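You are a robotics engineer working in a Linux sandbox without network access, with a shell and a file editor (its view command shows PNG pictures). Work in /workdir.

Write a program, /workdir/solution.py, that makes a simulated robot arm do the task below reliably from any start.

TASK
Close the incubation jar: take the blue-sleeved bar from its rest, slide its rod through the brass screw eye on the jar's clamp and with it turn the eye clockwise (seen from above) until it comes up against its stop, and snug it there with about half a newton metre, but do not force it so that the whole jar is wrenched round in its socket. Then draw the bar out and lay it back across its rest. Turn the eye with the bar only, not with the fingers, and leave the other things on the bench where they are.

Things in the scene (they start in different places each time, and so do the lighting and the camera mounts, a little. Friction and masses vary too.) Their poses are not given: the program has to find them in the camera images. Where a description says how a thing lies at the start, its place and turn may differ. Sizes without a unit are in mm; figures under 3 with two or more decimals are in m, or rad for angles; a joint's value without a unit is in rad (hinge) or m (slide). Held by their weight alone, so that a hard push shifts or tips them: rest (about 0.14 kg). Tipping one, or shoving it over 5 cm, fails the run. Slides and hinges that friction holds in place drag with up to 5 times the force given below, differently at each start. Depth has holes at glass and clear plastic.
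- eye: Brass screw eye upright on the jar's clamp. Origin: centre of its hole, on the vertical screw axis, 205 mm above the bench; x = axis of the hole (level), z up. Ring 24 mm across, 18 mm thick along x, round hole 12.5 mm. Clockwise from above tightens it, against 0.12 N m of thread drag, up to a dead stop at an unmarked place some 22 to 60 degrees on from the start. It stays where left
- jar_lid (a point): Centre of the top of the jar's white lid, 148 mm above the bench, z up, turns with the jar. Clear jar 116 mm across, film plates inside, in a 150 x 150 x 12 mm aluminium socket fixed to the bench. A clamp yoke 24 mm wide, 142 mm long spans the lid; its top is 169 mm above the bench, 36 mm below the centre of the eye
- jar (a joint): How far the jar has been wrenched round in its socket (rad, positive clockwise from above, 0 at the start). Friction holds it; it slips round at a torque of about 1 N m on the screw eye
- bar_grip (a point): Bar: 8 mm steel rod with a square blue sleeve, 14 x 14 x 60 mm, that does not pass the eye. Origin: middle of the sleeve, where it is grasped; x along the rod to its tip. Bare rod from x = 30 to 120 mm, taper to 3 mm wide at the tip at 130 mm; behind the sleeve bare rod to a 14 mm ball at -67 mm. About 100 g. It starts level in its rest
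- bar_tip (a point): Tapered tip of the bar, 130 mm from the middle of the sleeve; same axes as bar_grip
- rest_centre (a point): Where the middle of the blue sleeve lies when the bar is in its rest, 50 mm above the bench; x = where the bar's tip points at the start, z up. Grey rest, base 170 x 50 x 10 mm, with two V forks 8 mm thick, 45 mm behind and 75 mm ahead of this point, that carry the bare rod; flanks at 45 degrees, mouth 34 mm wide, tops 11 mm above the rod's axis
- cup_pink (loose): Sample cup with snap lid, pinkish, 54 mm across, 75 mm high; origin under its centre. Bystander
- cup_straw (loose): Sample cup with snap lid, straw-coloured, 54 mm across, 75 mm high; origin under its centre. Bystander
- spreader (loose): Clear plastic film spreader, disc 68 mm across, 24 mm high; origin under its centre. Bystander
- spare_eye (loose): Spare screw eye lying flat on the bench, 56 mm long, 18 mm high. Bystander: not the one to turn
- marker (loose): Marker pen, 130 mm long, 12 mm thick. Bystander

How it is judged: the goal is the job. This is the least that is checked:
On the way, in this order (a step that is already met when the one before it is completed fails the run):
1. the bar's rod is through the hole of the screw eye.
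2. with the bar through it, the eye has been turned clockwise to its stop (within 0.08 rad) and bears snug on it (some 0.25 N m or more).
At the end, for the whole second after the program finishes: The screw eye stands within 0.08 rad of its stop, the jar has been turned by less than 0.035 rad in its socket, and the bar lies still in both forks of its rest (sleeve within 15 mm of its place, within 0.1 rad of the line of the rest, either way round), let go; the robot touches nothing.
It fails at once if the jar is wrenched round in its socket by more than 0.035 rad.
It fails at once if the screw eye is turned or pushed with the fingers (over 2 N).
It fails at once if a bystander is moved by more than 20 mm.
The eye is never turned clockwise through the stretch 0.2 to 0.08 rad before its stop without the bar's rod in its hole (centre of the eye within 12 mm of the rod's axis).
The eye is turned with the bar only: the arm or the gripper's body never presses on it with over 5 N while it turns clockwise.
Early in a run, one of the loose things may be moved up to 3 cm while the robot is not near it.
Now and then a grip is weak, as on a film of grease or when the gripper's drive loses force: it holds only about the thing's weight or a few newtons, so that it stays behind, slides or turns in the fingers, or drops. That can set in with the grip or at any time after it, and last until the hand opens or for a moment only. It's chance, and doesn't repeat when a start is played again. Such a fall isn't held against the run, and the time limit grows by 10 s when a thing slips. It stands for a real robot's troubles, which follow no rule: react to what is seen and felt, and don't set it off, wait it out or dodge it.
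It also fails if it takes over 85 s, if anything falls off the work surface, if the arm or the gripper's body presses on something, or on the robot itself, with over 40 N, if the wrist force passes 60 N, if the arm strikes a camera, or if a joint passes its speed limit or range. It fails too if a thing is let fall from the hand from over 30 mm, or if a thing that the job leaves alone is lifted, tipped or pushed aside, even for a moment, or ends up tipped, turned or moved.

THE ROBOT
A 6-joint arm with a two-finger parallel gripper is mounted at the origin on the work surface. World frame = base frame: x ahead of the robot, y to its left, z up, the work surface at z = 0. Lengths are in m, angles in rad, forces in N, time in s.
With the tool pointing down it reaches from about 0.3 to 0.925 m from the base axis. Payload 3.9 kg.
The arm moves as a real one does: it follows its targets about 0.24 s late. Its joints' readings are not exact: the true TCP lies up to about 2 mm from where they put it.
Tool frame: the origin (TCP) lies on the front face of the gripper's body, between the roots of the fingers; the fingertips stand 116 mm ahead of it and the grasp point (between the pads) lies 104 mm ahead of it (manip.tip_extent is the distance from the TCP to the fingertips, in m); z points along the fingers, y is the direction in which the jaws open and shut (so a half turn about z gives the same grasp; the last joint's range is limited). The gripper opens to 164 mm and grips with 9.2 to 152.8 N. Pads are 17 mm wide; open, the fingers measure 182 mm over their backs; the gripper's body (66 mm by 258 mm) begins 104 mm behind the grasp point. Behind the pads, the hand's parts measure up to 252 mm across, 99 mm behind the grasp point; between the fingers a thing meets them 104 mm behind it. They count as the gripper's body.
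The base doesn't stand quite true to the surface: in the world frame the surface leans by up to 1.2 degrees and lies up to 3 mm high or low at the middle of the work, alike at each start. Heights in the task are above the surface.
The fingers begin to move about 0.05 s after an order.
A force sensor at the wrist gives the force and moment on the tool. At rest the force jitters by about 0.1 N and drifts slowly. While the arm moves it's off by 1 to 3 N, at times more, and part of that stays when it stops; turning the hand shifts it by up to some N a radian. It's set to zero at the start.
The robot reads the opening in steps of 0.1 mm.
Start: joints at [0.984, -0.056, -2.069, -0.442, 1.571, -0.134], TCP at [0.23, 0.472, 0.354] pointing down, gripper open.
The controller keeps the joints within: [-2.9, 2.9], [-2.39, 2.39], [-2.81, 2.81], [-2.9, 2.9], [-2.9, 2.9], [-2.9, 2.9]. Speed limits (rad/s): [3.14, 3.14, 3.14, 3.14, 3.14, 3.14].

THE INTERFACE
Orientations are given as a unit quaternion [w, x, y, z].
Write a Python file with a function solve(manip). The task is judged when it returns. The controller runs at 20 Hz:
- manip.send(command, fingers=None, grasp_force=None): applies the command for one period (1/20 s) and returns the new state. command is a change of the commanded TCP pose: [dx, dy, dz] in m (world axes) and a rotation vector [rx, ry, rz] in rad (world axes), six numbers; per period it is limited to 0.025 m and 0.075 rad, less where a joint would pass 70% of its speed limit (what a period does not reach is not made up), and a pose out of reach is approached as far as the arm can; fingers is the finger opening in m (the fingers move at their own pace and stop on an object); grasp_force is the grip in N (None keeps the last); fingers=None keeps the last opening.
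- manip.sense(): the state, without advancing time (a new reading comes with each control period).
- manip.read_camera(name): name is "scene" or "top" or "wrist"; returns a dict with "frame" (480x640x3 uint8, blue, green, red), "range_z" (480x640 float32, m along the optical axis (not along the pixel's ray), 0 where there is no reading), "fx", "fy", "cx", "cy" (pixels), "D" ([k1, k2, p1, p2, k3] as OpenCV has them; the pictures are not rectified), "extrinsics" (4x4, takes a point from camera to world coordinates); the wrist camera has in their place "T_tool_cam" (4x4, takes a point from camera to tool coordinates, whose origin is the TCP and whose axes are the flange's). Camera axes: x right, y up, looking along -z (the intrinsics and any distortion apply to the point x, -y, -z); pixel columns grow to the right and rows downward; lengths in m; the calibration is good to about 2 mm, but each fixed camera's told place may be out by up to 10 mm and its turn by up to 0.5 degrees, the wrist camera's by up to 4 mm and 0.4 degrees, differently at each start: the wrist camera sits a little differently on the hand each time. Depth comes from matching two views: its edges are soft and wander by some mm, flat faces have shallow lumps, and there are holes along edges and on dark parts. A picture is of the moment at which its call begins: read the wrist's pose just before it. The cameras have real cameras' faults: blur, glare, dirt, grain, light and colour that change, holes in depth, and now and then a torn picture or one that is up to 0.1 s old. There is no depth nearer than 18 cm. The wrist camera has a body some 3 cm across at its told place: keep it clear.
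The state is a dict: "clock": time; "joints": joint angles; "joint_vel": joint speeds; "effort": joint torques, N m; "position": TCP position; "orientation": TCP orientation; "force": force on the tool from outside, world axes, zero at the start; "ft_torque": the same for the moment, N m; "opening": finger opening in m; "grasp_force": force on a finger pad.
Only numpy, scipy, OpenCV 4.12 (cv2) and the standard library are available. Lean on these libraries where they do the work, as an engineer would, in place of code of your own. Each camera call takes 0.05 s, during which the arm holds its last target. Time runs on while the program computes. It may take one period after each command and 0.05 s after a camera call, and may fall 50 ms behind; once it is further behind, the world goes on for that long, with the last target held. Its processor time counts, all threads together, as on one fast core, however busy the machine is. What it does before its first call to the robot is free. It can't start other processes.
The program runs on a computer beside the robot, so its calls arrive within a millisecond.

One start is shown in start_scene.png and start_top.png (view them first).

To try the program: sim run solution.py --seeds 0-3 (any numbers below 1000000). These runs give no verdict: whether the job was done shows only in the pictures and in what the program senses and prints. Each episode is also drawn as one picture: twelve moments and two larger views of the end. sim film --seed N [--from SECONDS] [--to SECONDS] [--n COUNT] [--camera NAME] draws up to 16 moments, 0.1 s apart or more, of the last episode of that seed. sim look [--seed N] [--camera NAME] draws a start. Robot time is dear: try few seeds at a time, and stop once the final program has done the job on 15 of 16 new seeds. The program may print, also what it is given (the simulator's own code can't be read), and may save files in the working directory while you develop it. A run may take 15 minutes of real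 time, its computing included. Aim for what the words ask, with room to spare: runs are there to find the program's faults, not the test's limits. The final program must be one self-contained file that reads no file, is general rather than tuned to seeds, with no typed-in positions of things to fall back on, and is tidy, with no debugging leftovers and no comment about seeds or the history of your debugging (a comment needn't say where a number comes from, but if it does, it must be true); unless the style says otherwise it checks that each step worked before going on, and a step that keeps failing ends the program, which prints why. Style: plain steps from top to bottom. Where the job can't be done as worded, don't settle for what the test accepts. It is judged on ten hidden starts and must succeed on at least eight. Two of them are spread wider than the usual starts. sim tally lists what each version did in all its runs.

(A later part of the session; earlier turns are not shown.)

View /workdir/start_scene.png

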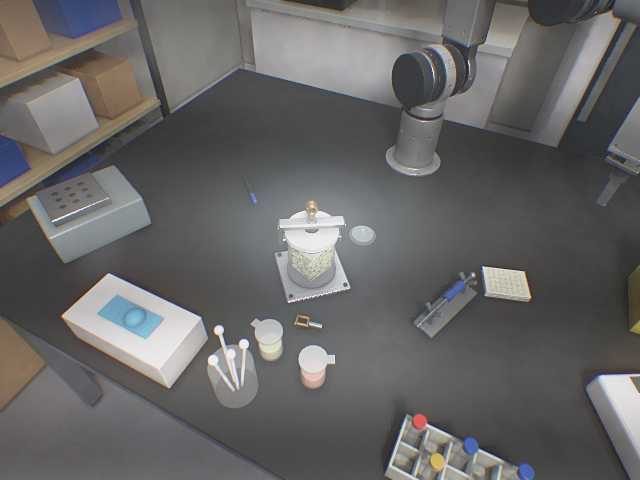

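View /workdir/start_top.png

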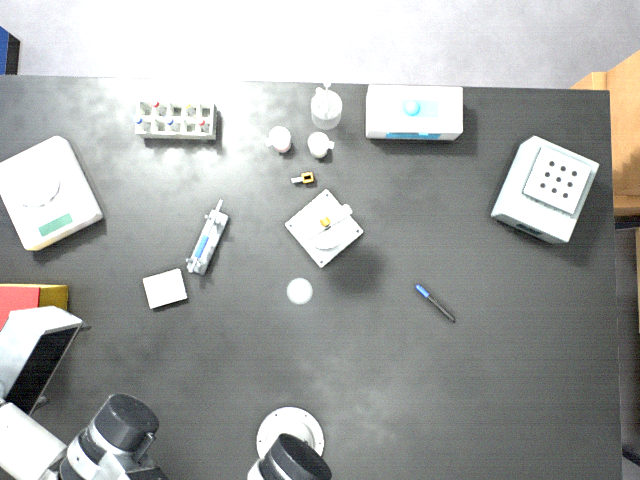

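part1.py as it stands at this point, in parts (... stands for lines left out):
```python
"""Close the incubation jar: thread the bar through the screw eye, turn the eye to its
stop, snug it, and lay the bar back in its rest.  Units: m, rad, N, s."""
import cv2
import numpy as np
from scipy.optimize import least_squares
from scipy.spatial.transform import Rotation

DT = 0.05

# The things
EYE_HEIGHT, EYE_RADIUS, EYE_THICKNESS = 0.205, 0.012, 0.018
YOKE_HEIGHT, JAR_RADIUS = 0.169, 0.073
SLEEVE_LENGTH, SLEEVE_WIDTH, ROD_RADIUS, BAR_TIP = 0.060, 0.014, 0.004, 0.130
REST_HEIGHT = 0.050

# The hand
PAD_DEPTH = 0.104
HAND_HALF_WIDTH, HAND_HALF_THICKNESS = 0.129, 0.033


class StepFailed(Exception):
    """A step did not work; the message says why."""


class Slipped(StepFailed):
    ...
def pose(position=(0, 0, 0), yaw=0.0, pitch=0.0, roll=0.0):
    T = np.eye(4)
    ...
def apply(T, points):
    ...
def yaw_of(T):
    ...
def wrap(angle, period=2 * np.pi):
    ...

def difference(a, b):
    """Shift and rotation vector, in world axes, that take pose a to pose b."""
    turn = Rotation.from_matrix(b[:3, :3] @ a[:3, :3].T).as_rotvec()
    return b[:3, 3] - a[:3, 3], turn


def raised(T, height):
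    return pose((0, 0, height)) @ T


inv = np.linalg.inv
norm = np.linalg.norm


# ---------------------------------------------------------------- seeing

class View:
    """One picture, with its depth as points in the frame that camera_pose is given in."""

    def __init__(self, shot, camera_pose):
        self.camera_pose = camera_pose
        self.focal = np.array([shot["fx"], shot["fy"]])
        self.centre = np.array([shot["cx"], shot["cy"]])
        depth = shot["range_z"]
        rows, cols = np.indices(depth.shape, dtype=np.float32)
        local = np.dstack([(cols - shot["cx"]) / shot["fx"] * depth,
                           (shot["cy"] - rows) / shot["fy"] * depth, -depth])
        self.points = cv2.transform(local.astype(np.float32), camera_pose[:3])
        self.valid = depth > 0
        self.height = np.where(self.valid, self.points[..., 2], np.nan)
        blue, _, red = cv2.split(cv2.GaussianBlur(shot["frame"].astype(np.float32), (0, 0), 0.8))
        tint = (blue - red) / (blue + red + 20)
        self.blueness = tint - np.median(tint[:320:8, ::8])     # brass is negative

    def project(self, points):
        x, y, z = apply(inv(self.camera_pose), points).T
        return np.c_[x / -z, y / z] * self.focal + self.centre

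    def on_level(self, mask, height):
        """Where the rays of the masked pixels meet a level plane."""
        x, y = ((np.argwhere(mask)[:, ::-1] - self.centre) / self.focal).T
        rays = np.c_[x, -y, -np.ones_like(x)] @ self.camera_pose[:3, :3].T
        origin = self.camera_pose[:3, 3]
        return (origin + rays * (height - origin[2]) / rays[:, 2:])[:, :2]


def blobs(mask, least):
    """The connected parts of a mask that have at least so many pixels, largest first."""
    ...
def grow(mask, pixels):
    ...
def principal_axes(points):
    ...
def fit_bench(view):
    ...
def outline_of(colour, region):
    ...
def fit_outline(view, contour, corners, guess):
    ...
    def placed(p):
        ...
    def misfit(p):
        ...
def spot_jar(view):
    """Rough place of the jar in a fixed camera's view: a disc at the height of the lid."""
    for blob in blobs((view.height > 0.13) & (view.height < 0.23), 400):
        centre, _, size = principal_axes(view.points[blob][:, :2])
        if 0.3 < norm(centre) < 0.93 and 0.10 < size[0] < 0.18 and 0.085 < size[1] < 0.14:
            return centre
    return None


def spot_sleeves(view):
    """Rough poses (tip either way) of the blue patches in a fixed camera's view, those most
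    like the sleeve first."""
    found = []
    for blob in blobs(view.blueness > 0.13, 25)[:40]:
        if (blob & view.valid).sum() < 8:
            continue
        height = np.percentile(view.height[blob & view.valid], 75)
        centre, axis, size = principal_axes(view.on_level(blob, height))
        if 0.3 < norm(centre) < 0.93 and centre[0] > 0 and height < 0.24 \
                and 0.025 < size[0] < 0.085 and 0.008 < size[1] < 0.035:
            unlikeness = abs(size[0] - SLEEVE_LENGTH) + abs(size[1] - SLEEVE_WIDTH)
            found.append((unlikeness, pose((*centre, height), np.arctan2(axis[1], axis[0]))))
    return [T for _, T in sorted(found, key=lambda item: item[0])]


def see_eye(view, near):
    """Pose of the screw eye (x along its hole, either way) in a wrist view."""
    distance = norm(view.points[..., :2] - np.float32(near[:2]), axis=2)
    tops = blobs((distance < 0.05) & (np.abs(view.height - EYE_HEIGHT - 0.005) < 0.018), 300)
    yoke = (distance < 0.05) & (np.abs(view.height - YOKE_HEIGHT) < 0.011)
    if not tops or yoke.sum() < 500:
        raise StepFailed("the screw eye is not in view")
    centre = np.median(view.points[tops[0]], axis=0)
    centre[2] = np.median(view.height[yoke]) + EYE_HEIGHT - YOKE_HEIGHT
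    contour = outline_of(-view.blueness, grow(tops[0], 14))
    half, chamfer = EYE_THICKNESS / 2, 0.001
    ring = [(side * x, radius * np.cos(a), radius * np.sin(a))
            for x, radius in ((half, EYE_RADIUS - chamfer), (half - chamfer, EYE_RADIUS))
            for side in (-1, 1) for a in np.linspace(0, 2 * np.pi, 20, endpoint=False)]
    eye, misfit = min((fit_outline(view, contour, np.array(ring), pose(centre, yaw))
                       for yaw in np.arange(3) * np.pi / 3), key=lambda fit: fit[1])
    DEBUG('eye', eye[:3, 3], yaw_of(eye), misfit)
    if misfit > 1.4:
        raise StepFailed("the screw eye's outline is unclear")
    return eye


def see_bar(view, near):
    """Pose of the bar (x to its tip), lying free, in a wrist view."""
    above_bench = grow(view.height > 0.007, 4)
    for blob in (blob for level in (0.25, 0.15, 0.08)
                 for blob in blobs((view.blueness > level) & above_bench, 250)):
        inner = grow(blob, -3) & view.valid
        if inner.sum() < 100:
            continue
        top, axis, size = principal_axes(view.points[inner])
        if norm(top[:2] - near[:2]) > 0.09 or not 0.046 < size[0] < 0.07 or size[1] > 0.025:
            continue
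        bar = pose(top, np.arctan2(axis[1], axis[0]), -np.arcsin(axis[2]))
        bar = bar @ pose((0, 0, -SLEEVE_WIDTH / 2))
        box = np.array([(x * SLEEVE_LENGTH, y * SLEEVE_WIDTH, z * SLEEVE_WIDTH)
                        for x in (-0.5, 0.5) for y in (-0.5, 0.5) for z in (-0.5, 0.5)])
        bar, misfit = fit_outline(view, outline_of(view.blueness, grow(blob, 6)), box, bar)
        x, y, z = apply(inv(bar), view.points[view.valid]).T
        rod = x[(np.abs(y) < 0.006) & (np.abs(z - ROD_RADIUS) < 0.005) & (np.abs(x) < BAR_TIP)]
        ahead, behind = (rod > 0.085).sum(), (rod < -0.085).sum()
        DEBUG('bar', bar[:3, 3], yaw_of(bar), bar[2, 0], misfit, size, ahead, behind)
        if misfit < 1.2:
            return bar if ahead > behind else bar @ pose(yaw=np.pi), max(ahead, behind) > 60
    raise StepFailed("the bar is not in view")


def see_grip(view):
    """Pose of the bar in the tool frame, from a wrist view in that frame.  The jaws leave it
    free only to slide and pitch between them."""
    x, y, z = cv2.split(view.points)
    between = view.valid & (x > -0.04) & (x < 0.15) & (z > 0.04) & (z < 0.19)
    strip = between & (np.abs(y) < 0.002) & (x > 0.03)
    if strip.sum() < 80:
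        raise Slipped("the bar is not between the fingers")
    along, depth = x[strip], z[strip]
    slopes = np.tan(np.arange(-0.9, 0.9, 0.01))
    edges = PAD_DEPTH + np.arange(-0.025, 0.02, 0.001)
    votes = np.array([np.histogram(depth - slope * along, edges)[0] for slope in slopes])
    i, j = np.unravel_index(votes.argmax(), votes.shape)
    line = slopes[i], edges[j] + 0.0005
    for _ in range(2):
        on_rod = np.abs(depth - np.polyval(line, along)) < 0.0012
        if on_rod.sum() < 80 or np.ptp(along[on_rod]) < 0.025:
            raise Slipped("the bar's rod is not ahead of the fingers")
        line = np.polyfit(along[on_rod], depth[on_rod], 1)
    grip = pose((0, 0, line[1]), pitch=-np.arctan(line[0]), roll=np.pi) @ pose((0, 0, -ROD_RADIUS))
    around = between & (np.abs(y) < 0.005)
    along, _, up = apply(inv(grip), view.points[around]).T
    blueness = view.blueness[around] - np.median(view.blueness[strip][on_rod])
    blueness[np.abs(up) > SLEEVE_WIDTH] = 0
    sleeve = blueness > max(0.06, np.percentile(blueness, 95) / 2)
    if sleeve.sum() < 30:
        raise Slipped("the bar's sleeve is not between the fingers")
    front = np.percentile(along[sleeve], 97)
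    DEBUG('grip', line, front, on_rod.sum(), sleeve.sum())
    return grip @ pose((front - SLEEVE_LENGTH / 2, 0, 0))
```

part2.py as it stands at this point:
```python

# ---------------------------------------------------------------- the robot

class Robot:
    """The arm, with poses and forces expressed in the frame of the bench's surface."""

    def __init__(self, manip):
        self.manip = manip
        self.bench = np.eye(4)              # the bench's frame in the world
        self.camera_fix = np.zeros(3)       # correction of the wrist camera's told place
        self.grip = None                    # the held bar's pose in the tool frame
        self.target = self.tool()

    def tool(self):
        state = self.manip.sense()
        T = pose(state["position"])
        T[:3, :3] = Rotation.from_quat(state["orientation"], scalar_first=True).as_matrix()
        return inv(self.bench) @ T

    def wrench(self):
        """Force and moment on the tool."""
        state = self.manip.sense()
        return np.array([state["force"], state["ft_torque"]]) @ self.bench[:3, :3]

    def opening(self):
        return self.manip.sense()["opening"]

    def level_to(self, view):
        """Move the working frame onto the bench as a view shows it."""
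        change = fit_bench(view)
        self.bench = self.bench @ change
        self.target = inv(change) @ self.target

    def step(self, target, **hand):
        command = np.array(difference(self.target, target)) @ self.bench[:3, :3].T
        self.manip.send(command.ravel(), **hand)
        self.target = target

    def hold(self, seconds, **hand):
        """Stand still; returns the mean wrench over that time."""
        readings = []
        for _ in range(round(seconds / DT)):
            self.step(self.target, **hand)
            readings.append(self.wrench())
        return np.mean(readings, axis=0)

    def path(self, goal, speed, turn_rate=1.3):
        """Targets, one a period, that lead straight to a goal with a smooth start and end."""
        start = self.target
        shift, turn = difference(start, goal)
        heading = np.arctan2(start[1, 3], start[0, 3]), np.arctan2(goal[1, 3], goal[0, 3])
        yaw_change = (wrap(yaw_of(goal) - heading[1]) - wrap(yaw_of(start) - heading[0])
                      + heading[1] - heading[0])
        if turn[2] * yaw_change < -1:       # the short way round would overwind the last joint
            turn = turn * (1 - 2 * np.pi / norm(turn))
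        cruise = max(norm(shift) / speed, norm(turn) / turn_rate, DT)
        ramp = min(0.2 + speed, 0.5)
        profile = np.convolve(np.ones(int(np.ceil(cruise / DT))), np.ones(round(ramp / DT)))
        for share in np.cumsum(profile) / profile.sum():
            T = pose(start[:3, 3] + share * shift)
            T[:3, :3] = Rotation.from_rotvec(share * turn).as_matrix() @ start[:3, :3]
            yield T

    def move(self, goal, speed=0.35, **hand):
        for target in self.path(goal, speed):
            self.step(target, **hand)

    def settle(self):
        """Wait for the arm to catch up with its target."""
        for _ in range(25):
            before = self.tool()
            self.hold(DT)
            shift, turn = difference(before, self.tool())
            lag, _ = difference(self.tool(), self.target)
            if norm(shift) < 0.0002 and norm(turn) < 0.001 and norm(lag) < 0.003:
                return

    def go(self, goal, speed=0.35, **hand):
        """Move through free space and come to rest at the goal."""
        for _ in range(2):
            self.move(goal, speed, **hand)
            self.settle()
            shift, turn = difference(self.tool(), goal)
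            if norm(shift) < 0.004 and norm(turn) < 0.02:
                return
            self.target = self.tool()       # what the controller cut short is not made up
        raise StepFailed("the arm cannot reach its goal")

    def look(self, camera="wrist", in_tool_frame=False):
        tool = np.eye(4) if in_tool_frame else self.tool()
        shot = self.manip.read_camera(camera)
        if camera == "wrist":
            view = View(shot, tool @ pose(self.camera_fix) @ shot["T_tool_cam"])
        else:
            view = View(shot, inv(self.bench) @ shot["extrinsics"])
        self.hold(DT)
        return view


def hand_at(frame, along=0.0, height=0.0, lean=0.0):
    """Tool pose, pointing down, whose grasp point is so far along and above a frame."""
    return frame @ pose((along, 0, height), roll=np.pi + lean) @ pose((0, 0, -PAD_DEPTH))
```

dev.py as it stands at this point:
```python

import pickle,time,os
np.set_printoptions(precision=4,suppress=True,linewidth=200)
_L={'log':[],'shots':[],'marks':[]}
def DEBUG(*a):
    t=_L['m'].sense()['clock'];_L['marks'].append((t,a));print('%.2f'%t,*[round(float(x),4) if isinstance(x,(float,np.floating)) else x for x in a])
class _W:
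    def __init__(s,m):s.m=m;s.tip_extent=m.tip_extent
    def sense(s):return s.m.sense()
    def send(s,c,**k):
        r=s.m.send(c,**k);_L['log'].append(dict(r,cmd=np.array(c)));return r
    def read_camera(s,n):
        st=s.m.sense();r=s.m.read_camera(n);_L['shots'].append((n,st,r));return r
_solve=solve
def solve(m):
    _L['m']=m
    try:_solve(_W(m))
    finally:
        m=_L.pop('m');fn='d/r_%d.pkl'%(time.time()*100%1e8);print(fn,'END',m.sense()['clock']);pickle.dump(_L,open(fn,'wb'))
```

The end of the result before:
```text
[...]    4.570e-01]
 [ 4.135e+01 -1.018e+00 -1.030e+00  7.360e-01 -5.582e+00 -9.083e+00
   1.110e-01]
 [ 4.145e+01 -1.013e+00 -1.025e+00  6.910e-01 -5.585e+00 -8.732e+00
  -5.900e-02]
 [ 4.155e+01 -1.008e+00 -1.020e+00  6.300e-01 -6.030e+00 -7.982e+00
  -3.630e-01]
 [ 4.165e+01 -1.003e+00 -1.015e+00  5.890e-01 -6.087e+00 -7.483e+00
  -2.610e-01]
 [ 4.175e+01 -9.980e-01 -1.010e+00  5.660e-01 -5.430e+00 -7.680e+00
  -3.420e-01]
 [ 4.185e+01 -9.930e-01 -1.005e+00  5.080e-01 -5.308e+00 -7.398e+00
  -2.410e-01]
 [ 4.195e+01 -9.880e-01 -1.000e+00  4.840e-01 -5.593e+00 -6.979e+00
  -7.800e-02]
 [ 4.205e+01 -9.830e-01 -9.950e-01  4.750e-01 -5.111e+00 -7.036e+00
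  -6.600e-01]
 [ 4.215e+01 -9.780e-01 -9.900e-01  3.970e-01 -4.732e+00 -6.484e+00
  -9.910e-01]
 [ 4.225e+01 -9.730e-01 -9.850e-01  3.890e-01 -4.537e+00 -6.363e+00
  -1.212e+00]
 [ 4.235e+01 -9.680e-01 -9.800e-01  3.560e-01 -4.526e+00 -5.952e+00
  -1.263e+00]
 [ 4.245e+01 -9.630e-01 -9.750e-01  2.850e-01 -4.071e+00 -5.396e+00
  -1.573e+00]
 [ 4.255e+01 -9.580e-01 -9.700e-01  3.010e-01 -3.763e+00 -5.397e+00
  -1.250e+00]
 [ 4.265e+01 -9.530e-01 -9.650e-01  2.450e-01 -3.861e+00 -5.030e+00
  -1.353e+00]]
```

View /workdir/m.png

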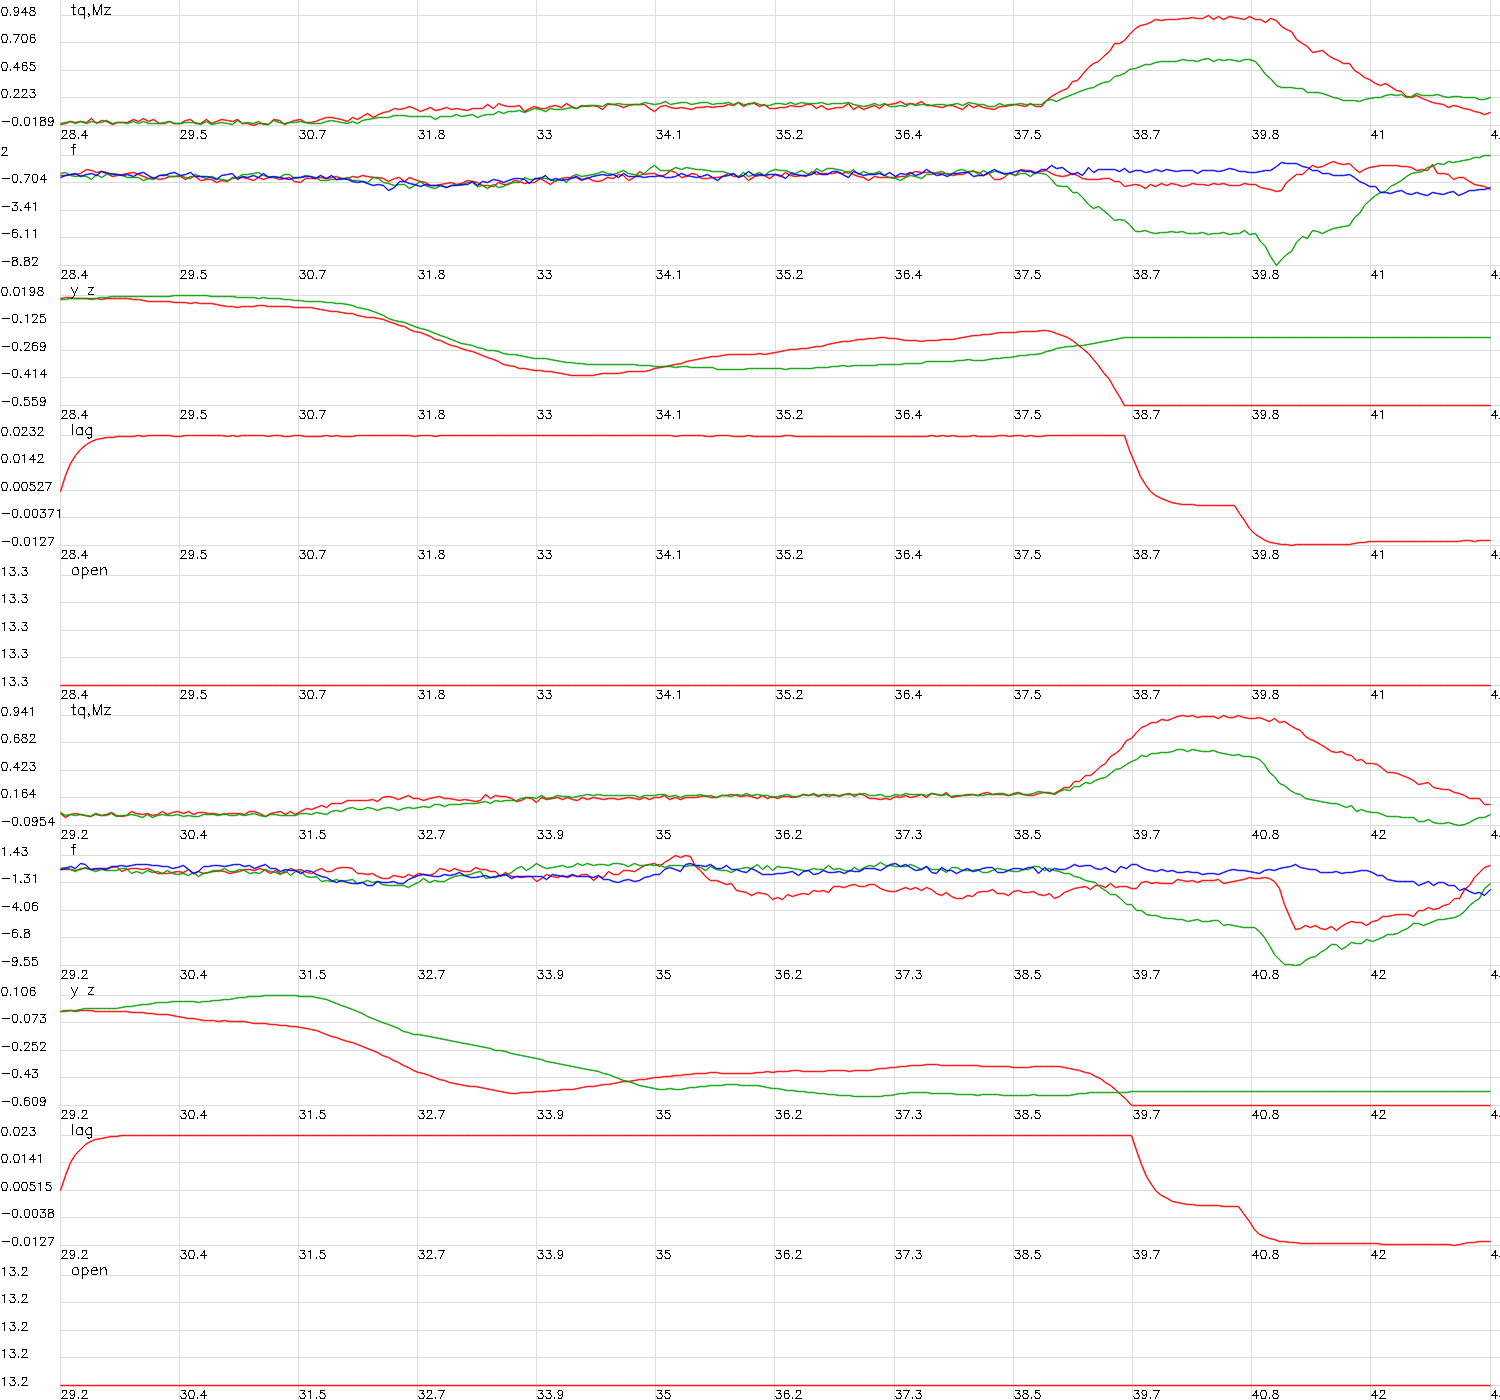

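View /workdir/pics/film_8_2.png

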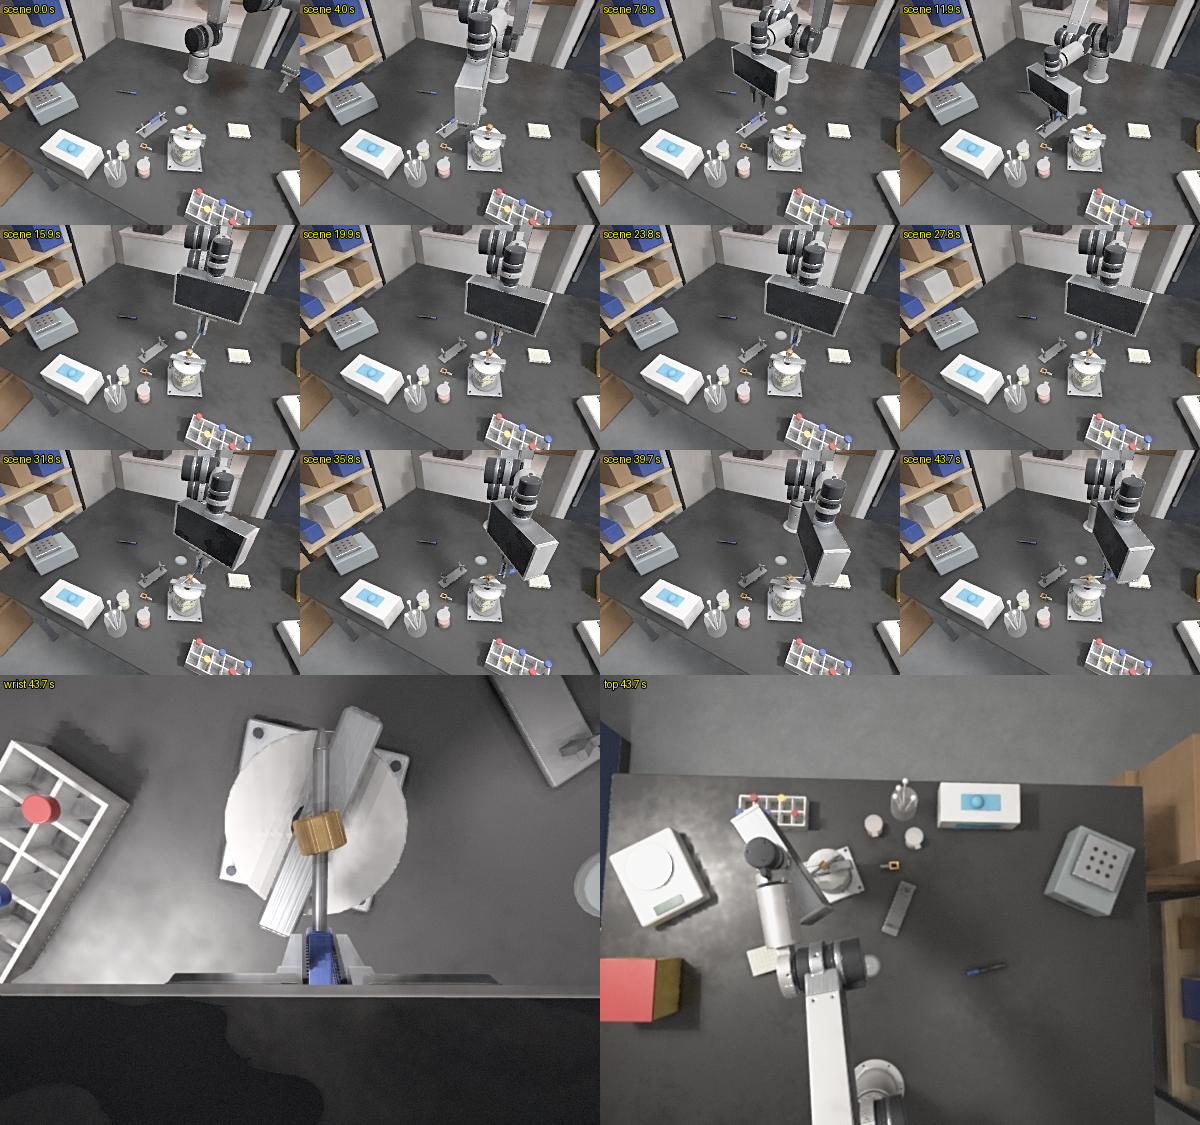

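```bash
cd /workdir; python3 - <<'E'
s=open('part1.py').read()
s=s.replace('''REST_HEIGHT = 0.050

# The hand
PAD_DEPTH = 0.104
HAND_HALF_WIDTH, HAND_HALF_THICKNESS = 0.129, 0.033
''','''REST_HEIGHT, FORK_BEHIND, FORK_AHEAD = 0.050, 0.045, 0.075
PLAY = 0.27                 # how far the rod swings, from straight, before it drives the eye

# The hand
PAD_DEPTH, FINGERTIP = 0.104, 0.012         # TCP to grasp point, grasp point to fingertips
BODY_CORNER = np.array([0.033, 0.129, 0.099])   # of the gripper's body, from the grasp point

# The plan
GRIP_FORCE, GRIP_OPENING = 100.0, 0.040
GRIP_AHEAD = 0.016          # the pads hold the sleeve here, near the bar's centre of mass
TRAVEL_HEIGHT = 0.245       # of the grasp point: clear of the screw eye
THREADED, CLEAR = 0.080, 0.150      # middle of the sleeve to centre of the eye
SNUG_TORQUE = 0.5
SEATING_TORQUE = 0.37       # the least that must be left for the stop after the thread's drag
TORQUE_LIMIT = 0.85         # the jar slips at about 1
''')
s=s.replace('''def raised(T, height):
    return pose((0, 0, height)) @ T
''','''def raised(T, height):
    return pose((0, 0, height)) @ T


def levelled(T):
    return pose(T[:3, 3], yaw_of(T))


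def facing(T, yaw):
    """The level pose of a thing that is alike both ways, taken the way nearer to a yaw."""
    return pose(T[:3, 3], yaw + wrap(yaw_of(T) - yaw, np.pi))


def bearing(T):
    """Direction from the robot's base to a pose."""
    return np.arctan2(T[1, 3], T[0, 3])


def hand_at(frame, along=0.0, height=0.0):
    """Tool pose, pointing down, whose grasp point is so far along and above a frame."""
    return frame @ pose((along, 0, height + PAD_DEPTH), roll=np.pi)


def line(start, goal, speed, turn_rate=1.3):
    """Poses, one a period, that lead straight to a goal with a smooth start and end."""
    shift, turn = difference(start, goal)
    winding = [wrap(yaw_of(T) - bearing(T)) + bearing(T) for T in (start, goal)]
    if turn[2] * (winding[1] - winding[0]) < -1:    # the short way would overwind the last joint
        turn = turn * (1 - 2 * np.pi / norm(turn))
    cruise = max(norm(shift) / speed, norm(turn) / turn_rate, DT)
    ramp = min(0.2 + speed, 0.5)
    profile = np.convolve(np.ones(int(np.ceil(cruise / DT))), np.ones(round(ramp / DT)))
    for share in np.cumsum(profile) / profile.sum():
        T = pose(start[:3, 3] + share * shift)
        T[:3, :3] = Rotation.from_rotvec(share * turn).as_matrix() @ start[:3, :3]
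        yield T
''')
s=s.replace('''inv = np.linalg.inv
norm = np.linalg.norm


''','')
s=s.replace("import numpy as np\n","import numpy as np\nfrom numpy.linalg import inv, norm\n")
s=s.replace("            return centre\n    return None","            return pose((*centre, EYE_HEIGHT))\n    return None")
s=s.replace("np.float32(near[:2])","np.float32(near[:2, 3])").replace("top[:2] - near[:2])","top[:2] - near[:2, 3])")
s=s.replace('''    """Pose of the bar (x to its tip), lying free, in a wrist view."""''','''    """Pose of the bar, lying free, in a wrist view, and whether its long rod was seen (if not,
    x may point to either end)."""''')
s=s.replace('''def see_grip(view):''','''def see_rest(view, near):
    """Pose of the bar's place in the empty rest, from its two forks; None if they are unclear."""
    distance = norm(view.points[..., :2] - np.float32(near[:2, 3]), axis=2)
    forks = []
    high = np.abs(view.height - REST_HEIGHT - 0.002) < 0.016
    for blob in blobs(grow(high & (distance < 0.14), 3), 200):
        if (blob & high).sum() > 80:
            points = view.points[blob & high][:, :2]
            mean, axis, size = principal_axes(points)
            if 0.03 < size[0] < 0.06 and size[1] < 0.022:
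                forks.append(mean + axis * np.percentile((points - mean) @ axis, [2, 98]).mean())
    if len(forks) != 2:
        return None
    behind, ahead = sorted(forks, key=lambda fork: fork @ near[:2, 0])
    span = ahead - behind
    if abs(norm(span) - FORK_BEHIND - FORK_AHEAD) > 0.006:
        return None
    middle = behind + span * FORK_BEHIND / (FORK_BEHIND + FORK_AHEAD)
    return pose((*middle, near[2, 3]), np.arctan2(span[1], span[0]))


def see_grip(view):''')
open('part1.py','w').write(s)
E
cat > part2.py <<'E'

# ---------------------------------------------------------------- the robot

class Robot:
    """The arm, with poses and forces expressed in the frame of the bench's surface."""

    def __init__(self, manip):
        self.manip = manip
        self.bench = np.eye(4)              # the bench's frame in the world
        self.camera_fix = np.zeros(3)       # correction of the wrist camera's told place
        self.target = self.tool()
        self.home = self.target

    def tool(self):
        state = self.manip.sense()
        T = pose(state["position"])
        T[:3, :3] = Rotation.from_quat(state["orientation"], scalar_first=True).as_matrix()
        return inv(self.bench) @ T

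    def wrench(self):
        """Force and moment on the tool."""
        state = self.manip.sense()
        return np.array([state["force"], state["ft_torque"]]) @ self.bench[:3, :3]

    def opening(self):
        return self.manip.sense()["opening"]

    def pad_force(self):
        return self.manip.sense()["grasp_force"]

    def level_to(self, view):
        """Move the working frame onto the bench as a view shows it."""
        change = fit_bench(view)
        self.bench = self.bench @ change
        self.target = inv(change) @ self.target

    def step(self, target, **hand):
        command = np.array(difference(self.target, target)) @ self.bench[:3, :3].T
        self.manip.send(command.ravel(), **hand)
        self.target = target

    def hold(self, seconds, **hand):
        """Stand still; returns the mean wrench over that time."""
        readings = []
        for _ in range(round(seconds / DT)):
            self.step(self.target, **hand)
            readings.append(self.wrench())
        return np.mean(readings, axis=0)

    def settle(self):
        """Wait for the arm to catch up with its target."""
        for _ in range(25):
            before = self.tool()
            self.hold(DT)
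            shift, turn = difference(before, self.tool())
            lag, _ = difference(self.tool(), self.target)
            if norm(shift) < 0.0002 and norm(turn) < 0.001 and norm(lag) < 0.003:
                return

    def move(self, goal, speed=0.35, **hand):
        for target in line(self.target, goal, speed):
            self.step(target, **hand)

    def go(self, goal, speed=0.35):
        """Move through free space and come to rest at the goal."""
        for _ in range(2):
            self.move(goal, speed)
            self.settle()
            shift, turn = difference(self.tool(), goal)
            if norm(shift) < 0.004 and norm(turn) < 0.02:
                return
            self.target = self.tool()       # what the controller cut short is not made up
        raise StepFailed("the arm cannot reach its goal")

    def rise(self, speed=0.35):
        """Go straight up to the height at which the hand can travel."""
        climb = TRAVEL_HEIGHT + PAD_DEPTH - self.target[2, 3]
        if climb > 0.005:
            self.move(raised(self.target, climb), speed)

    def travel(self, goal, speed=0.35):
        """Go to a goal over the top of everything on the bench."""
        self.rise(speed)
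        drop = TRAVEL_HEIGHT + PAD_DEPTH - goal[2, 3]
        if drop > 0.005:
            self.move(raised(goal, drop), speed)
        self.go(goal, speed)

    def feel_to(self, goal, speed, force_limit):
        """Move until the goal or a contact; True if the goal was reached."""
        zero = self.hold(0.15)[0]
        for target in list(line(self.target, goal, speed)) + [goal] * 7:
            self.step(target)
            if norm(self.wrench()[0] - zero) > force_limit:
                self.step(self.tool())
                return False
        return True

    def set_fingers(self, opening):
        """Order the fingers to an opening and wait until they have stopped."""
        self.hold(0.2, fingers=opening, grasp_force=GRIP_FORCE)
        for _ in range(40):
            before = self.opening()
            self.hold(0.1)
            if abs(self.opening() - before) < 0.00015:
                return

    def look(self, camera="wrist", in_tool_frame=False):
        tool = np.eye(4) if in_tool_frame else self.tool()
        shot = self.manip.read_camera(camera)
        if camera == "wrist":
            view = View(shot, tool @ pose(self.camera_fix) @ shot["T_tool_cam"])
        else:
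            view = View(shot, inv(self.bench) @ shot["extrinsics"])
        self.hold(DT)
        return view

    def measure(self, see, *args, in_tool_frame=False, tolerance=0.0015):
        """A pose on which two wrist pictures agree, so that one bad picture does no harm."""
        seen, trouble = [], StepFailed("the pictures do not agree")
        for _ in range(5):
            try:
                new = see(self.look(in_tool_frame=in_tool_frame), *args)
            except StepFailed as error:
                trouble = error
                continue
            for old in seen:
                shift, turn = difference(old, new)
                if norm(shift) < tolerance and norm(turn) < 0.05:
                    mean = pose(old[:3, 3] + shift / 2)
                    mean[:3, :3] = Rotation.from_rotvec(turn / 2).as_matrix() @ old[:3, :3]
                    return mean
            seen.append(new)
        raise trouble

E
cat > part3.py <<'E'

# ---------------------------------------------------------------- the job

class Job:
    """The steps of the job, and what is known about the things so far."""

    def __init__(self, robot):
        self.robot = robot
        self.eye = None             # x: the way the rod goes in
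        self.eye_start_yaw = None
        self.eye_touched = False
        self.drag = None            # of the thread
        self.rest = None            # the bar's pose when it lies in the rest
        self.bar = None             # where the bar was last left; None if it is held or lost
        self.grip = None            # the held bar's pose in the tool frame
        self.first_grip = None      # the same, and the opening, just after closing
        self.first_opening = None

    # -------- finding things

    def survey(self):
        """Find the jar and the bar roughly with the fixed cameras."""
        robot = self.robot
        robot.level_to(robot.look("top"))
        for camera in ("top", "top", "scene"):
            view = robot.look(camera)
            if self.eye is None:
                self.eye = spot_jar(view)
            sleeves = [T for T in spot_sleeves(view) if 0.025 < T[2, 3] < 0.075]
            if self.bar is None and sleeves:
                self.bar = sleeves[0]
            if self.eye is not None and self.bar is not None:
                return
        raise StepFailed(f"the fixed cameras do not show the {'jar' if self.eye is None else 'bar'}")

    def measure_eye(self):
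        """Look at the eye with the hand turned two ways.  The error in the wrist camera's place
        turns with the hand, so the two looks give that error as well as the eye's pose."""
        robot = self.robot
        places, hands = [], []
        for turn in (1.9, 0.0):
            over = pose((*self.eye[:2, 3], EYE_HEIGHT), bearing(self.eye) + turn)
            robot.travel(hand_at(over, -0.08, 0.04))
            if not places:
                robot.level_to(robot.look())
            self.eye = robot.measure(see_eye, facing(self.eye, bearing(self.eye)))
            places.append(self.eye[:2, 3].copy())
            hands.append(robot.tool()[:2, :2])
        error = np.linalg.solve(hands[0] - hands[1], places[0] - places[1])
        DEBUG('fix', error)
        if norm(error) > 0.012:
            raise StepFailed("the two looks at the screw eye do not agree")
        robot.camera_fix[:2] -= error
        self.eye[:2, 3] -= hands[1] @ error
        self.eye = facing(self.eye, bearing(self.eye) + 0.4)    # leaves the wrist room to turn
        self.eye_start_yaw = yaw_of(self.eye)

    def measure_bar(self, rough):
        """Hover over a rough place of the bar and measure its pose."""
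        robot = self.robot
        over = facing(rough, bearing(rough))
        near_jar = norm(over[:2, 3] - self.eye[:2, 3]) < 0.15
        over[2, 3] = max(TRAVEL_HEIGHT, over[2, 3] + 0.05) if near_jar else REST_HEIGHT + 0.09
        robot.hold(DT, fingers=GRIP_OPENING)
        robot.travel(hand_at(over, -0.005))
        try:
            return robot.measure(see_bar, rough)
        except StepFailed:          # perhaps its rod points back, out of sight under the hand
            robot.travel(hand_at(pose((*over[:2, 3], 0.28), yaw_of(over)), -0.06))
            return robot.measure(see_bar, rough, tolerance=0.003)

    def find_bar(self):
        """The bar's pose: where it was left or, if it is lost, wherever a camera shows it."""
        robot = self.robot
        if self.bar is not None:
            rough, self.bar = self.bar, None
            try:
                return self.measure_bar(rough)
            except StepFailed as error:
                print(f"{error}; searching for it")
        tried = []
        robot.rise()
        for station in (raised(robot.target, 0.08), robot.home):
            robot.go(station)
            for camera in ("wrist", "top", "scene"):
                for rough in spot_sleeves(robot.look(camera), least_length=0.048)[:1]:
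                    if all(norm(rough[:2, 3] - place) > 0.03 for place in tried):
                        tried.append(rough[:2, 3])
                        DEBUG('try', camera, rough[:3, 3])
                        try:
                            return self.measure_bar(rough)
                        except StepFailed:
                            robot.rise()
        raise StepFailed("no camera shows the bar")

    # -------- holding the bar

    def held_bar(self):
        return self.robot.tool() @ self.grip

    def past_eye(self, bar):
        """How far the bar's tip has passed the centre of the eye; -inf if it is not in line."""
        along, *aside = apply(inv(bar), self.eye[:3, 3])
        return BAR_TIP - along if along > 0 and norm(aside) < 0.012 else -np.inf

    def in_eye(self, distance):
        """The bar's pose in line with the hole, its sleeve so far before the eye."""
        return self.eye @ pose((-distance, 0, 0))

    def leaned(self, bar):
        """The bar's pose, rolled as far as a hand that holds it must lean to clear the jar."""
        x, y = np.meshgrid(np.linspace(-1, 1, 5), np.linspace(-1, 1, 21))
        body = np.c_[x.ravel(), y.ravel(), np.ones(x.size)] * BODY_CORNER + [GRIP_AHEAD, 0, 0]
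        for lean in (0, 0.15, -0.15, 0.3, -0.3, 0.45, -0.45):
            points = apply(bar @ pose(roll=lean), body)
            radius = norm(points[:, :2] - self.eye[:2, 3], axis=1)
            jar_top = np.select([radius < 0.025, radius < JAR_RADIUS + 0.008],
                                [EYE_HEIGHT + EYE_RADIUS, YOKE_HEIGHT], 0)
            if np.all(points[:, 2] > jar_top + 0.008):
                return bar @ pose(roll=lean)
        raise StepFailed("the jar leaves the hand no room at the bar")

    def feel_grip(self):
        opening = self.robot.opening()
        if opening < SLEEVE_WIDTH - 0.003:
            raise Slipped("the sleeve has left the fingers")
        if opening > self.first_opening + 0.0015 or self.robot.pad_force() < GRIP_FORCE / 4:
            raise Slipped("the fingers are giving way")

    def update_grip(self):
        if self.robot.opening() < ROD_RADIUS:
            raise Slipped("the bar has left the fingers")
        self.grip = self.robot.measure(see_grip, in_tool_frame=True)

    def watch_grip(self, expected):
        """Check by touch and by sight that the bar still lies in the fingers as expected."""
        def as_expected(grip):
            shift, turn = difference(expected, grip)
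            return norm(shift) < 0.003 and norm(turn) < 0.04

        self.feel_grip()
        with suppress(StepFailed):
            if as_expected(see_grip(self.robot.look(in_tool_frame=True))):
                return
        self.update_grip()
        if not as_expected(self.grip):
            raise Slipped("the bar has shifted in the fingers")

    def take_bar(self):
        """Grasp the bar wherever it lies and, unless it is in the eye, lift it a little."""
        if self.grip is not None:
            return
        robot = self.robot
        bar = self.bar = self.find_bar()
        if self.rest is None:
            if abs(bar[2, 3] - REST_HEIGHT) > 0.012:
                raise StepFailed("the bar is not at the height of its rest")
            self.rest = levelled(bar)
        threaded = self.past_eye(bar) > 0
        bar = self.leaned(bar)
        floor = YOKE_HEIGHT if threaded else 0
        lowest = floor + FINGERTIP + 0.003 + abs(bar[2, 1]) * (GRIP_OPENING / 2 + 0.008)
        grasp = hand_at(bar, GRIP_AHEAD, max(0, lowest - apply(bar, (GRIP_AHEAD, 0, 0))[2]))
        above = grasp @ pose((0, 0, -0.035))
        if norm(difference(robot.target, grasp)[1]) > 0.2:
            robot.move(raised(above, max(0, robot.target[2, 3] - above[2, 3])))
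        robot.go(above, 0.2)
        if not robot.feel_to(grasp, 0.05, 6):
            robot.move(above, 0.1)
            raise StepFailed("the fingers met something on the way to the sleeve")
        robot.set_fingers(0.0)
        self.first_opening = robot.opening()
        self.bar, self.grip = None, inv(robot.tool()) @ bar
        if not SLEEVE_WIDTH - 0.003 < self.first_opening < 1.5 * SLEEVE_WIDTH:
            self.release()
            raise StepFailed("the fingers did not close on the sleeve")
        self.update_grip()
        self.first_grip = self.grip
        if not threaded:
            robot.go(raised(robot.target, 0.02), 0.08)
            self.watch_grip(self.first_grip)

    def release(self):
        """Open the hand and back it off the bar."""
        robot = self.robot
        bar = self.held_bar()
        self.bar, self.grip = bar if robot.opening() > ROD_RADIUS else None, None
        robot.set_fingers(0.07 if self.past_eye(bar) > 0 else GRIP_OPENING)
        robot.move(robot.target @ pose((0, 0, -0.04)), 0.15)

    def put_down(self):
        """After a slip: let go of the bar where it cannot fall, so as to grasp it afresh."""
        if self.grip is None:
            return
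        with suppress(StepFailed):
            self.update_grip()
        depth = self.past_eye(self.held_bar())
        if self.robot.opening() < ROD_RADIUS or depth > 0.02:
            self.release()
            return
        if depth > BAR_TIP - CLEAR:
            self.robot.feel_to(self.in_eye(CLEAR + 0.01) @ inv(self.grip), 0.05, 15)
        self.lay_down()

    # -------- working the eye

    def slide(self, distance, speed):
        """Bring the bar in line with the hole at this distance, watching force and grip."""
        robot, grip = self.robot, self.grip
        zero = robot.hold(0.2)[0]
        pivot = grip @ pose((apply(inv(self.held_bar()), self.eye[:3, 3])[0], 0, 0))
        goal = self.in_eye(distance) @ inv(grip) @ pivot
        way = list(line(robot.target @ pivot, goal, speed, turn_rate=0.4)) + [goal] * 6
        give = np.zeros(3)
        for count, frame in enumerate(way, 1):
            robot.step(pose(give) @ frame @ inv(pivot))
            force = robot.wrench()[0] - zero
            give += self.yielding(force)
            if norm(force) > 10:
                robot.step(robot.tool())
                raise StepFailed("the rod binds in the screw eye")
            if count % 8 == 0:
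                self.watch_grip(grip)

    def yielding(self, force):
        """One period's give to a force across the rod, which keeps it centred in the hole."""
        along = self.held_bar()[:3, 0]
        return 0.0002 * DT * (force - along * (force @ along))

    def look_at_eye(self, yaw):
        """Measure the eye again, with the bar in the hand."""
        self.eye = facing(self.robot.measure(see_eye, self.eye), yaw)

    def thread_bar(self):
        """Slide the rod through the screw eye."""
        robot = self.robot
        self.take_bar()
        depth = self.past_eye(self.held_bar())
        if depth > 0.02:
            self.look_at_eye(yaw_of(self.held_bar()))
            self.slide(BAR_TIP - depth, 0.03)
        else:
            if depth > BAR_TIP - CLEAR:
                robot.feel_to(self.in_eye(CLEAR) @ inv(self.grip), 0.05, 15)
            if self.eye_touched:
                robot.travel(self.in_eye(THREADED) @ pose((0, -0.04, 0.045)) @ inv(self.grip), 0.3)
                self.look_at_eye(yaw_of(self.eye))
            robot.travel(self.in_eye(CLEAR + 0.005) @ inv(self.grip), 0.3)
            self.update_grip()
            robot.go(self.in_eye(CLEAR) @ inv(self.grip), 0.1)
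            self.eye_touched = True
        self.slide(THREADED, 0.03)
        self.watch_grip(self.first_grip)

    def torque(self, wrench):
        """The clockwise torque on the eye that a wrench on the tool stands for."""
        lever = self.robot.tool()[:3, 3] - self.eye[:3, 3]
        return (wrench[1] + np.cross(lever, wrench[0]))[2]

    def swing(self, rate, zero):
        """Swing the bar clockwise about the eye for a period; returns the torque on the eye."""
        robot = self.robot
        self.feel_grip()
        force = robot.wrench()[0] - zero[0]
        if norm(force) > 25:
            raise StepFailed("the bar bears too hard on the screw eye")
        centre = pose(self.eye[:3, 3])
        robot.step(pose(self.yielding(force)) @ centre @ pose(yaw=-rate * DT) @ inv(centre)
                   @ robot.target)
        return self.torque(robot.wrench() - zero)

    def turned(self):
        """How far the bar has turned the eye since the start, if it is bearing on it."""
        return wrap(self.eye_start_yaw - yaw_of(self.held_bar()) - PLAY)

    def turn_to_stop(self, zero):
        """Turn clockwise, ever slower as the torque nears its aim, until it holds there.
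        The thread's drag is measured on the first stretch, which is short of any stop."""
        torques, dragging = [0.0], []
        for _ in range(round(20 / DT)):
            aim = TORQUE_LIMIT
            if self.drag is not None:
                aim = min(max(SNUG_TORQUE, self.drag + SEATING_TORQUE), TORQUE_LIMIT)
            rate = np.clip(0.35 * (aim - np.mean(torques[-2:])), -0.1, 0.25)
            torques.append(self.swing(rate, zero))
            TRACE(self.turned(), torques[-1], aim, rate)
            if self.drag is None and self.turned() > 0.1:
                dragging.append(torques[-1])
                if self.turned() > 0.2 and len(dragging) >= 5:
                    self.drag = np.median(dragging)
            if np.mean(torques[-8:]) > aim - 0.03:
                return aim
            if self.turned() > 1.4:
                break
        raise StepFailed("the screw eye did not come up against a stop")

    def tighten_eye(self):
        """Turn the eye to its stop and snug it.  The sensor's zero wanders as the hand turns, so
        the torque is checked against the unloaded reading afterwards, and repeated if short."""
        robot = self.robot
        zero = robot.hold(0.3)
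        for _ in range(3):
            aim = self.turn_to_stop(zero)
            loaded, turned = robot.hold(0.3), self.turned()
            for _ in range(round((PLAY + 0.04) / 0.25 / DT)):
                self.swing(-0.25, zero)
            robot.settle()
            zero = robot.hold(0.3)
            torque = self.torque(loaded - zero)
            DEBUG('snug', torque, aim, self.drag, turned)
            self.watch_grip(self.first_grip)
            if torque > aim - 0.07:
                break
        else:
            raise StepFailed("the screw eye would not take the snugging torque")
        self.look_at_eye(yaw_of(self.held_bar()))
        turned = wrap(self.eye_start_yaw - yaw_of(self.eye))
        if turned < 0.15:
            raise StepFailed("the screw eye has hardly turned")
        print(f"eye turned {np.degrees(turned):.0f} degrees and snugged with {torque:.2f} N m")

    # -------- putting the bar back

    def draw_out(self):
        """Draw the rod out of the screw eye."""
        self.take_bar()
        depth = self.past_eye(self.held_bar())
        if depth > BAR_TIP - CLEAR + 0.005:
            if norm(difference(self.held_bar(), self.eye)[1]) > 0.1:
                self.slide(BAR_TIP - depth, 0.03)
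            self.slide(CLEAR, 0.04)

    def check_rest(self):
        """Look at the rest from beside it, past the held bar, in case it has been shoved."""
        side = np.sign(apply(inv(self.rest), self.eye[:3, 3])[1])
        beside = self.rest @ pose((-0.02, 0.08 * side, TRAVEL_HEIGHT - REST_HEIGHT))
        self.robot.travel(beside @ inv(self.grip), 0.3)
        with suppress(StepFailed):
            seen = self.robot.measure(see_rest, self.rest, tolerance=0.002)
            shift, turn = difference(self.rest, seen)
            DEBUG('rest', shift, turn[2])
            if norm(shift) > 0.004 or norm(turn) > 0.04:
                self.rest = seen

    def lay_down(self):
        """Lower the bar into the forks of its rest and let go."""
        robot = self.robot
        place = self.leaned(self.rest)
        above = raised(place, 0.02)
        if norm(difference(self.held_bar(), above)[0]) > 0.025:
            robot.travel(raised(above, 0.01) @ inv(self.grip), 0.3)
        with suppress(StepFailed):
            self.update_grip()
        if robot.opening() < ROD_RADIUS:
            raise Slipped("the bar has left the fingers")
        robot.go(above @ inv(self.grip), 0.1)
        robot.feel_to(raised(place, 0.0005) @ inv(self.grip), 0.025, 4)
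        gap = self.held_bar()[2, 3] - self.rest[2, 3]
        DEBUG('gap', gap)
        self.release()

    def return_bar(self):
        """Lay the bar back in its rest, and see that it lies there."""
        self.draw_out()
        self.check_rest()
        self.update_grip()
        self.lay_down()
        self.robot.go(hand_at(self.rest, -0.005, 0.09))
        self.bar = self.robot.measure(see_bar, self.rest)
        shift, turn = difference(self.rest, levelled(self.bar))
        DEBUG('final', shift, turn[2], self.bar[2, 0])
        if norm(shift) > 0.009 or abs(shift[2]) > 0.003 or norm(turn) > 0.06:
            raise StepFailed("the bar does not lie in both forks")

    def attempt(self, name, *actions):
        """Do a step, starting it over if it fails; give up if it keeps failing."""
        slipped = False
        for _ in range(5):
            try:
                if slipped:
                    slipped = False
                    self.put_down()
                for action in actions:
                    action()
                DEBUG('done', name)
                return
            except StepFailed as error:
                print(f"{name}: {error}")
                DEBUG('failed')
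                slipped = isinstance(error, Slipped)
        raise StepFailed(f"could not {name}")


def solve(manip):
    job = Job(Robot(manip))
    try:
        job.attempt("find the jar and the bar", job.survey)
        job.attempt("measure the screw eye", job.measure_eye)
        job.attempt("take the bar", job.take_bar)
        job.attempt("thread the bar and tighten the eye", job.thread_bar, job.tighten_eye)
        job.attempt("lay the bar back in its rest", job.return_bar)
        print("done: the jar is closed and the bar is back in its rest")
    except StepFailed as error:
        print(f"giving up: {error}")
E
python3 - <<'E'
s=open('/workdir/part1.py').read()
s=s.replace('import cv2\n','from contextlib import suppress\n\nimport cv2\n')
s=s.replace("def spot_sleeves(view):","def spot_sleeves(view, least_length=0.025):").replace("and 0.025 < size[0] < 0.085","and least_length < size[0] < 0.085")
s=s.replace('''    """Pose of the bar, lying free, in a wrist view, and whether its long rod was seen (if not,
    x may point to either end)."""''','''    """Pose of the bar (x to its tip), lying free, in a wrist view."""''')
s=s.replace('''        if misfit < 1.2:
            return bar if ahead > behind else bar @ pose(yaw=np.pi), max(ahead, behind) > 60
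''','''        if misfit < 1.2 and max(ahead, behind) > 60:
            return bar if ahead > behind else bar @ pose(yaw=np.pi)
''')
s=s.replace("(x along its hole, either way) in","(x along its hole, the way nearer to near's) in").replace("unclear\")\n    return eye","unclear\")\n    return facing(eye, yaw_of(near))")
s=s.replace("from its two forks; None if they are unclear.","from its two forks in a wrist view.")
s=s.replace('''    if len(forks) != 2:
        return None
''','''    if len(forks) != 2 or abs(norm(forks[0] - forks[1]) - FORK_BEHIND - FORK_AHEAD) > 0.006:
        raise StepFailed("the forks of the rest are unclear")
''').replace('''    if abs(norm(span) - FORK_BEHIND - FORK_AHEAD) > 0.006:
        return None
''','')
open('/workdir/part1.py','w').write(s)
s=open('/workdir/dev.py').read()
s=s.replace("'marks':[]}","'marks':[],'tr':[]}\ndef TRACE(*a):_L['tr'].append((_L['m'].sense()['clock'],)+a)")
s=s.replace(";print('%.2f'%t",";a[0] in ('grip','bar','eye') or print('%.2f'%t")
open('/workdir/dev.py','w').write(s)
E
cat > mk.sh <<'E'
cat part1.py part2.py part3.py $1 dev.py > run.py
cat part1.py part2.py part3.py | grep -v '^ *\(DEBUG\|TRACE\)(' > solution.py
E
sh mk.sh; sim run run.py --seeds 4-7
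```

```text
seed 4: stopped at 56.95 s: the program stopped with an error, or used up its computing time (56.95 s)
  peaks (forces smoothed over 0.04 s; joint_speed as a share of its limit): {'wrist_N': 6.92, 'joint_speed': 0.45}
  printed:
    Traceback (most recent call last):
      File "/workdir/run.py", line 888, in solve
        m=_L.pop('m');fn='d/r_%d.pkl'%(time.time()*100%1e8);print(fn,'END',m.sense()['clock']);pickle.dump(_L,open(fn,'wb'))
                                                                                               ~~~~~~~~~~~^^^^^^^^^^^^^^^^^^
    OSError: [Errno 27] File too large
    0.20 done find the jar and the bar
    6.25 fix [-0.0003  0.0003]
    6.25 done measure the screw eye
    the bar is not in view; searching for it
    13.90 try top [0.5432 0.6136 0.0606]
    19.15 try scene [ 0.4733 -0.127   0.0594]
    27.45 done take the bar
    43.40 snug 0.7224 0.5 0.0753 0.6574
    eye turned 30 degrees and snugged with 0.72 N m
    43.70 done thread the bar and tighten the eye
    49.55 rest [ 0.0015 -0.0025  0.    ] 0.0
    54.50 gap 0.0014
    56.95 final [-0.0002  0.0001 -0.0001] -0.0022 -0.0072
    56.95 done lay the bar back in its rest
    done: the jar is closed and the bar is back in its rest
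    d/r_22359783.pkl END 56.95
seed 5: stopped at 42.35 s: the program stopped with an error, or used up its computing time (42.35 s)
  peaks (forces smoothed over 0.04 s; joint_speed as a share of its limit): {'wrist_N': 7.38, 'joint_speed': 0.43}
  printed:
    Traceback (most recent call last):
      File "/workdir/run.py", line 888, in solve
        m=_L.pop('m');fn='d/r_%d.pkl'%(time.time()*100%1e8);print(fn,'END',m.sense()['clock']);pickle.dump(_L,open(fn,'wb'))
                                                                                               ~~~~~~~~~~~^^^^^^^^^^^^^^^^^^
    OSError: [Errno 27] File too large
    0.20 done find the jar and the bar
    6.50 fix [0.0019 0.002 ]
    6.50 done measure the screw eye
    13.70 done take the bar
    29.15 snug 0.5532 0.5137 0.1437 0.4936
    eye turned 22 degrees and snugged with 0.55 N m
    29.45 done thread the bar and tighten the eye
    34.95 rest [ 0.0015 -0.0003  0.    ] -0.0
    39.90 gap 0.0014
    42.35 final [-0.0004 -0.0001  0.0003] 0.0065 0.0132
    42.35 done lay the bar back in its rest
    done: the jar is closed and the bar is back in its rest
    d/r_22358121.pkl END 42.35
seed 6: stopped at 47.55 s: the program stopped with an error, or used up its computing time (47.55 s)
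  peaks (forces smoothed over 0.04 s; joint_speed as a share of its limit): {'wrist_N': 3.63, 'joint_speed': 0.42}
  printed:
    Traceback (most recent call last):
      File "/workdir/run.py", line 888, in solve
        m=_L.pop('m');fn='d/r_%d.pkl'%(time.time()*100%1e8);print(fn,'END',m.sense()['clock']);pickle.dump(_L,open(fn,'wb'))
                                                                                               ~~~~~~~~~~~^^^^^^^^^^^^^^^^^^
    OSError: [Errno 27] File too large
    0.20 done find the jar and the bar
    6.05 fix [-0.0016  0.0014]
    6.05 done measure the screw eye
    13.25 done take the bar
    29.20 snug 0.5156 0.6253 0.2553 0.5195
    33.65 snug 0.7596 0.6253 0.2553 0.5431
    eye turned 24 degrees and snugged with 0.76 N m
    33.95 done thread the bar and tighten the eye
    39.85 rest [ 0.0011 -0.0026  0.    ] 0.005
    44.80 gap 0.0014
    47.55 final [-0.0006 -0.0002 -0.0001] 0.0063 -0.0129
    47.55 done lay the bar back in its rest
    done: the jar is closed and the bar is back in its rest
    d/r_22359426.pkl END 47.55
seed 7: stopped at 45.85 s: the program stopped with an error, or used up its computing time (45.85 s)
  peaks (forces smoothed over 0.04 s; joint_speed as a share of its limit): {'wrist_N': 5.18, 'joint_speed': 0.43}
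  printed:
    Traceback (most recent call last):
      File "/workdir/run.py", line 888, in solve
        m=_L.pop('m');fn='d/r_%d.pkl'%(time.time()*100%1e8);print(fn,'END',m.sense()['clock']);pickle.dump(_L,open(fn,'wb'))
                                                                                               ~~~~~~~~~~~^^^^^^^^^^^^^^^^^^
    OSError: [Errno 27] File too large
    0.20 done find the jar and the bar
    6.75 fix [-0.0018 -0.0006]
    6.75 done measure the screw eye
    14.25 done take the bar
    32.45 snug 0.4827 0.5417 0.1717 0.833
    eye turned 43 degrees and snugged with 0.48 N m
    32.75 done thread the bar and tighten the eye
    38.20 rest [-0.0001 -0.0025  0.    ] -0.0002
    43.30 gap 0.0014
    45.85 final [-0.0008 -0.0016 -0.0001] -0.0029 -0.0033
    45.85 done lay the bar back in its rest
    done: the jar is closed and the bar is back in its rest
    d/r_22359475.pkl END 45.85
seed 4 drawn, picture: /workdir/pics/film_12_4.png
seed 5 drawn, picture: /workdir/pics/film_12_5.png
seed 6 drawn, picture: /workdir/pics/film_12_6.png
seed 7 drawn, picture: /workdir/pics/film_12_7.png
4 run
```

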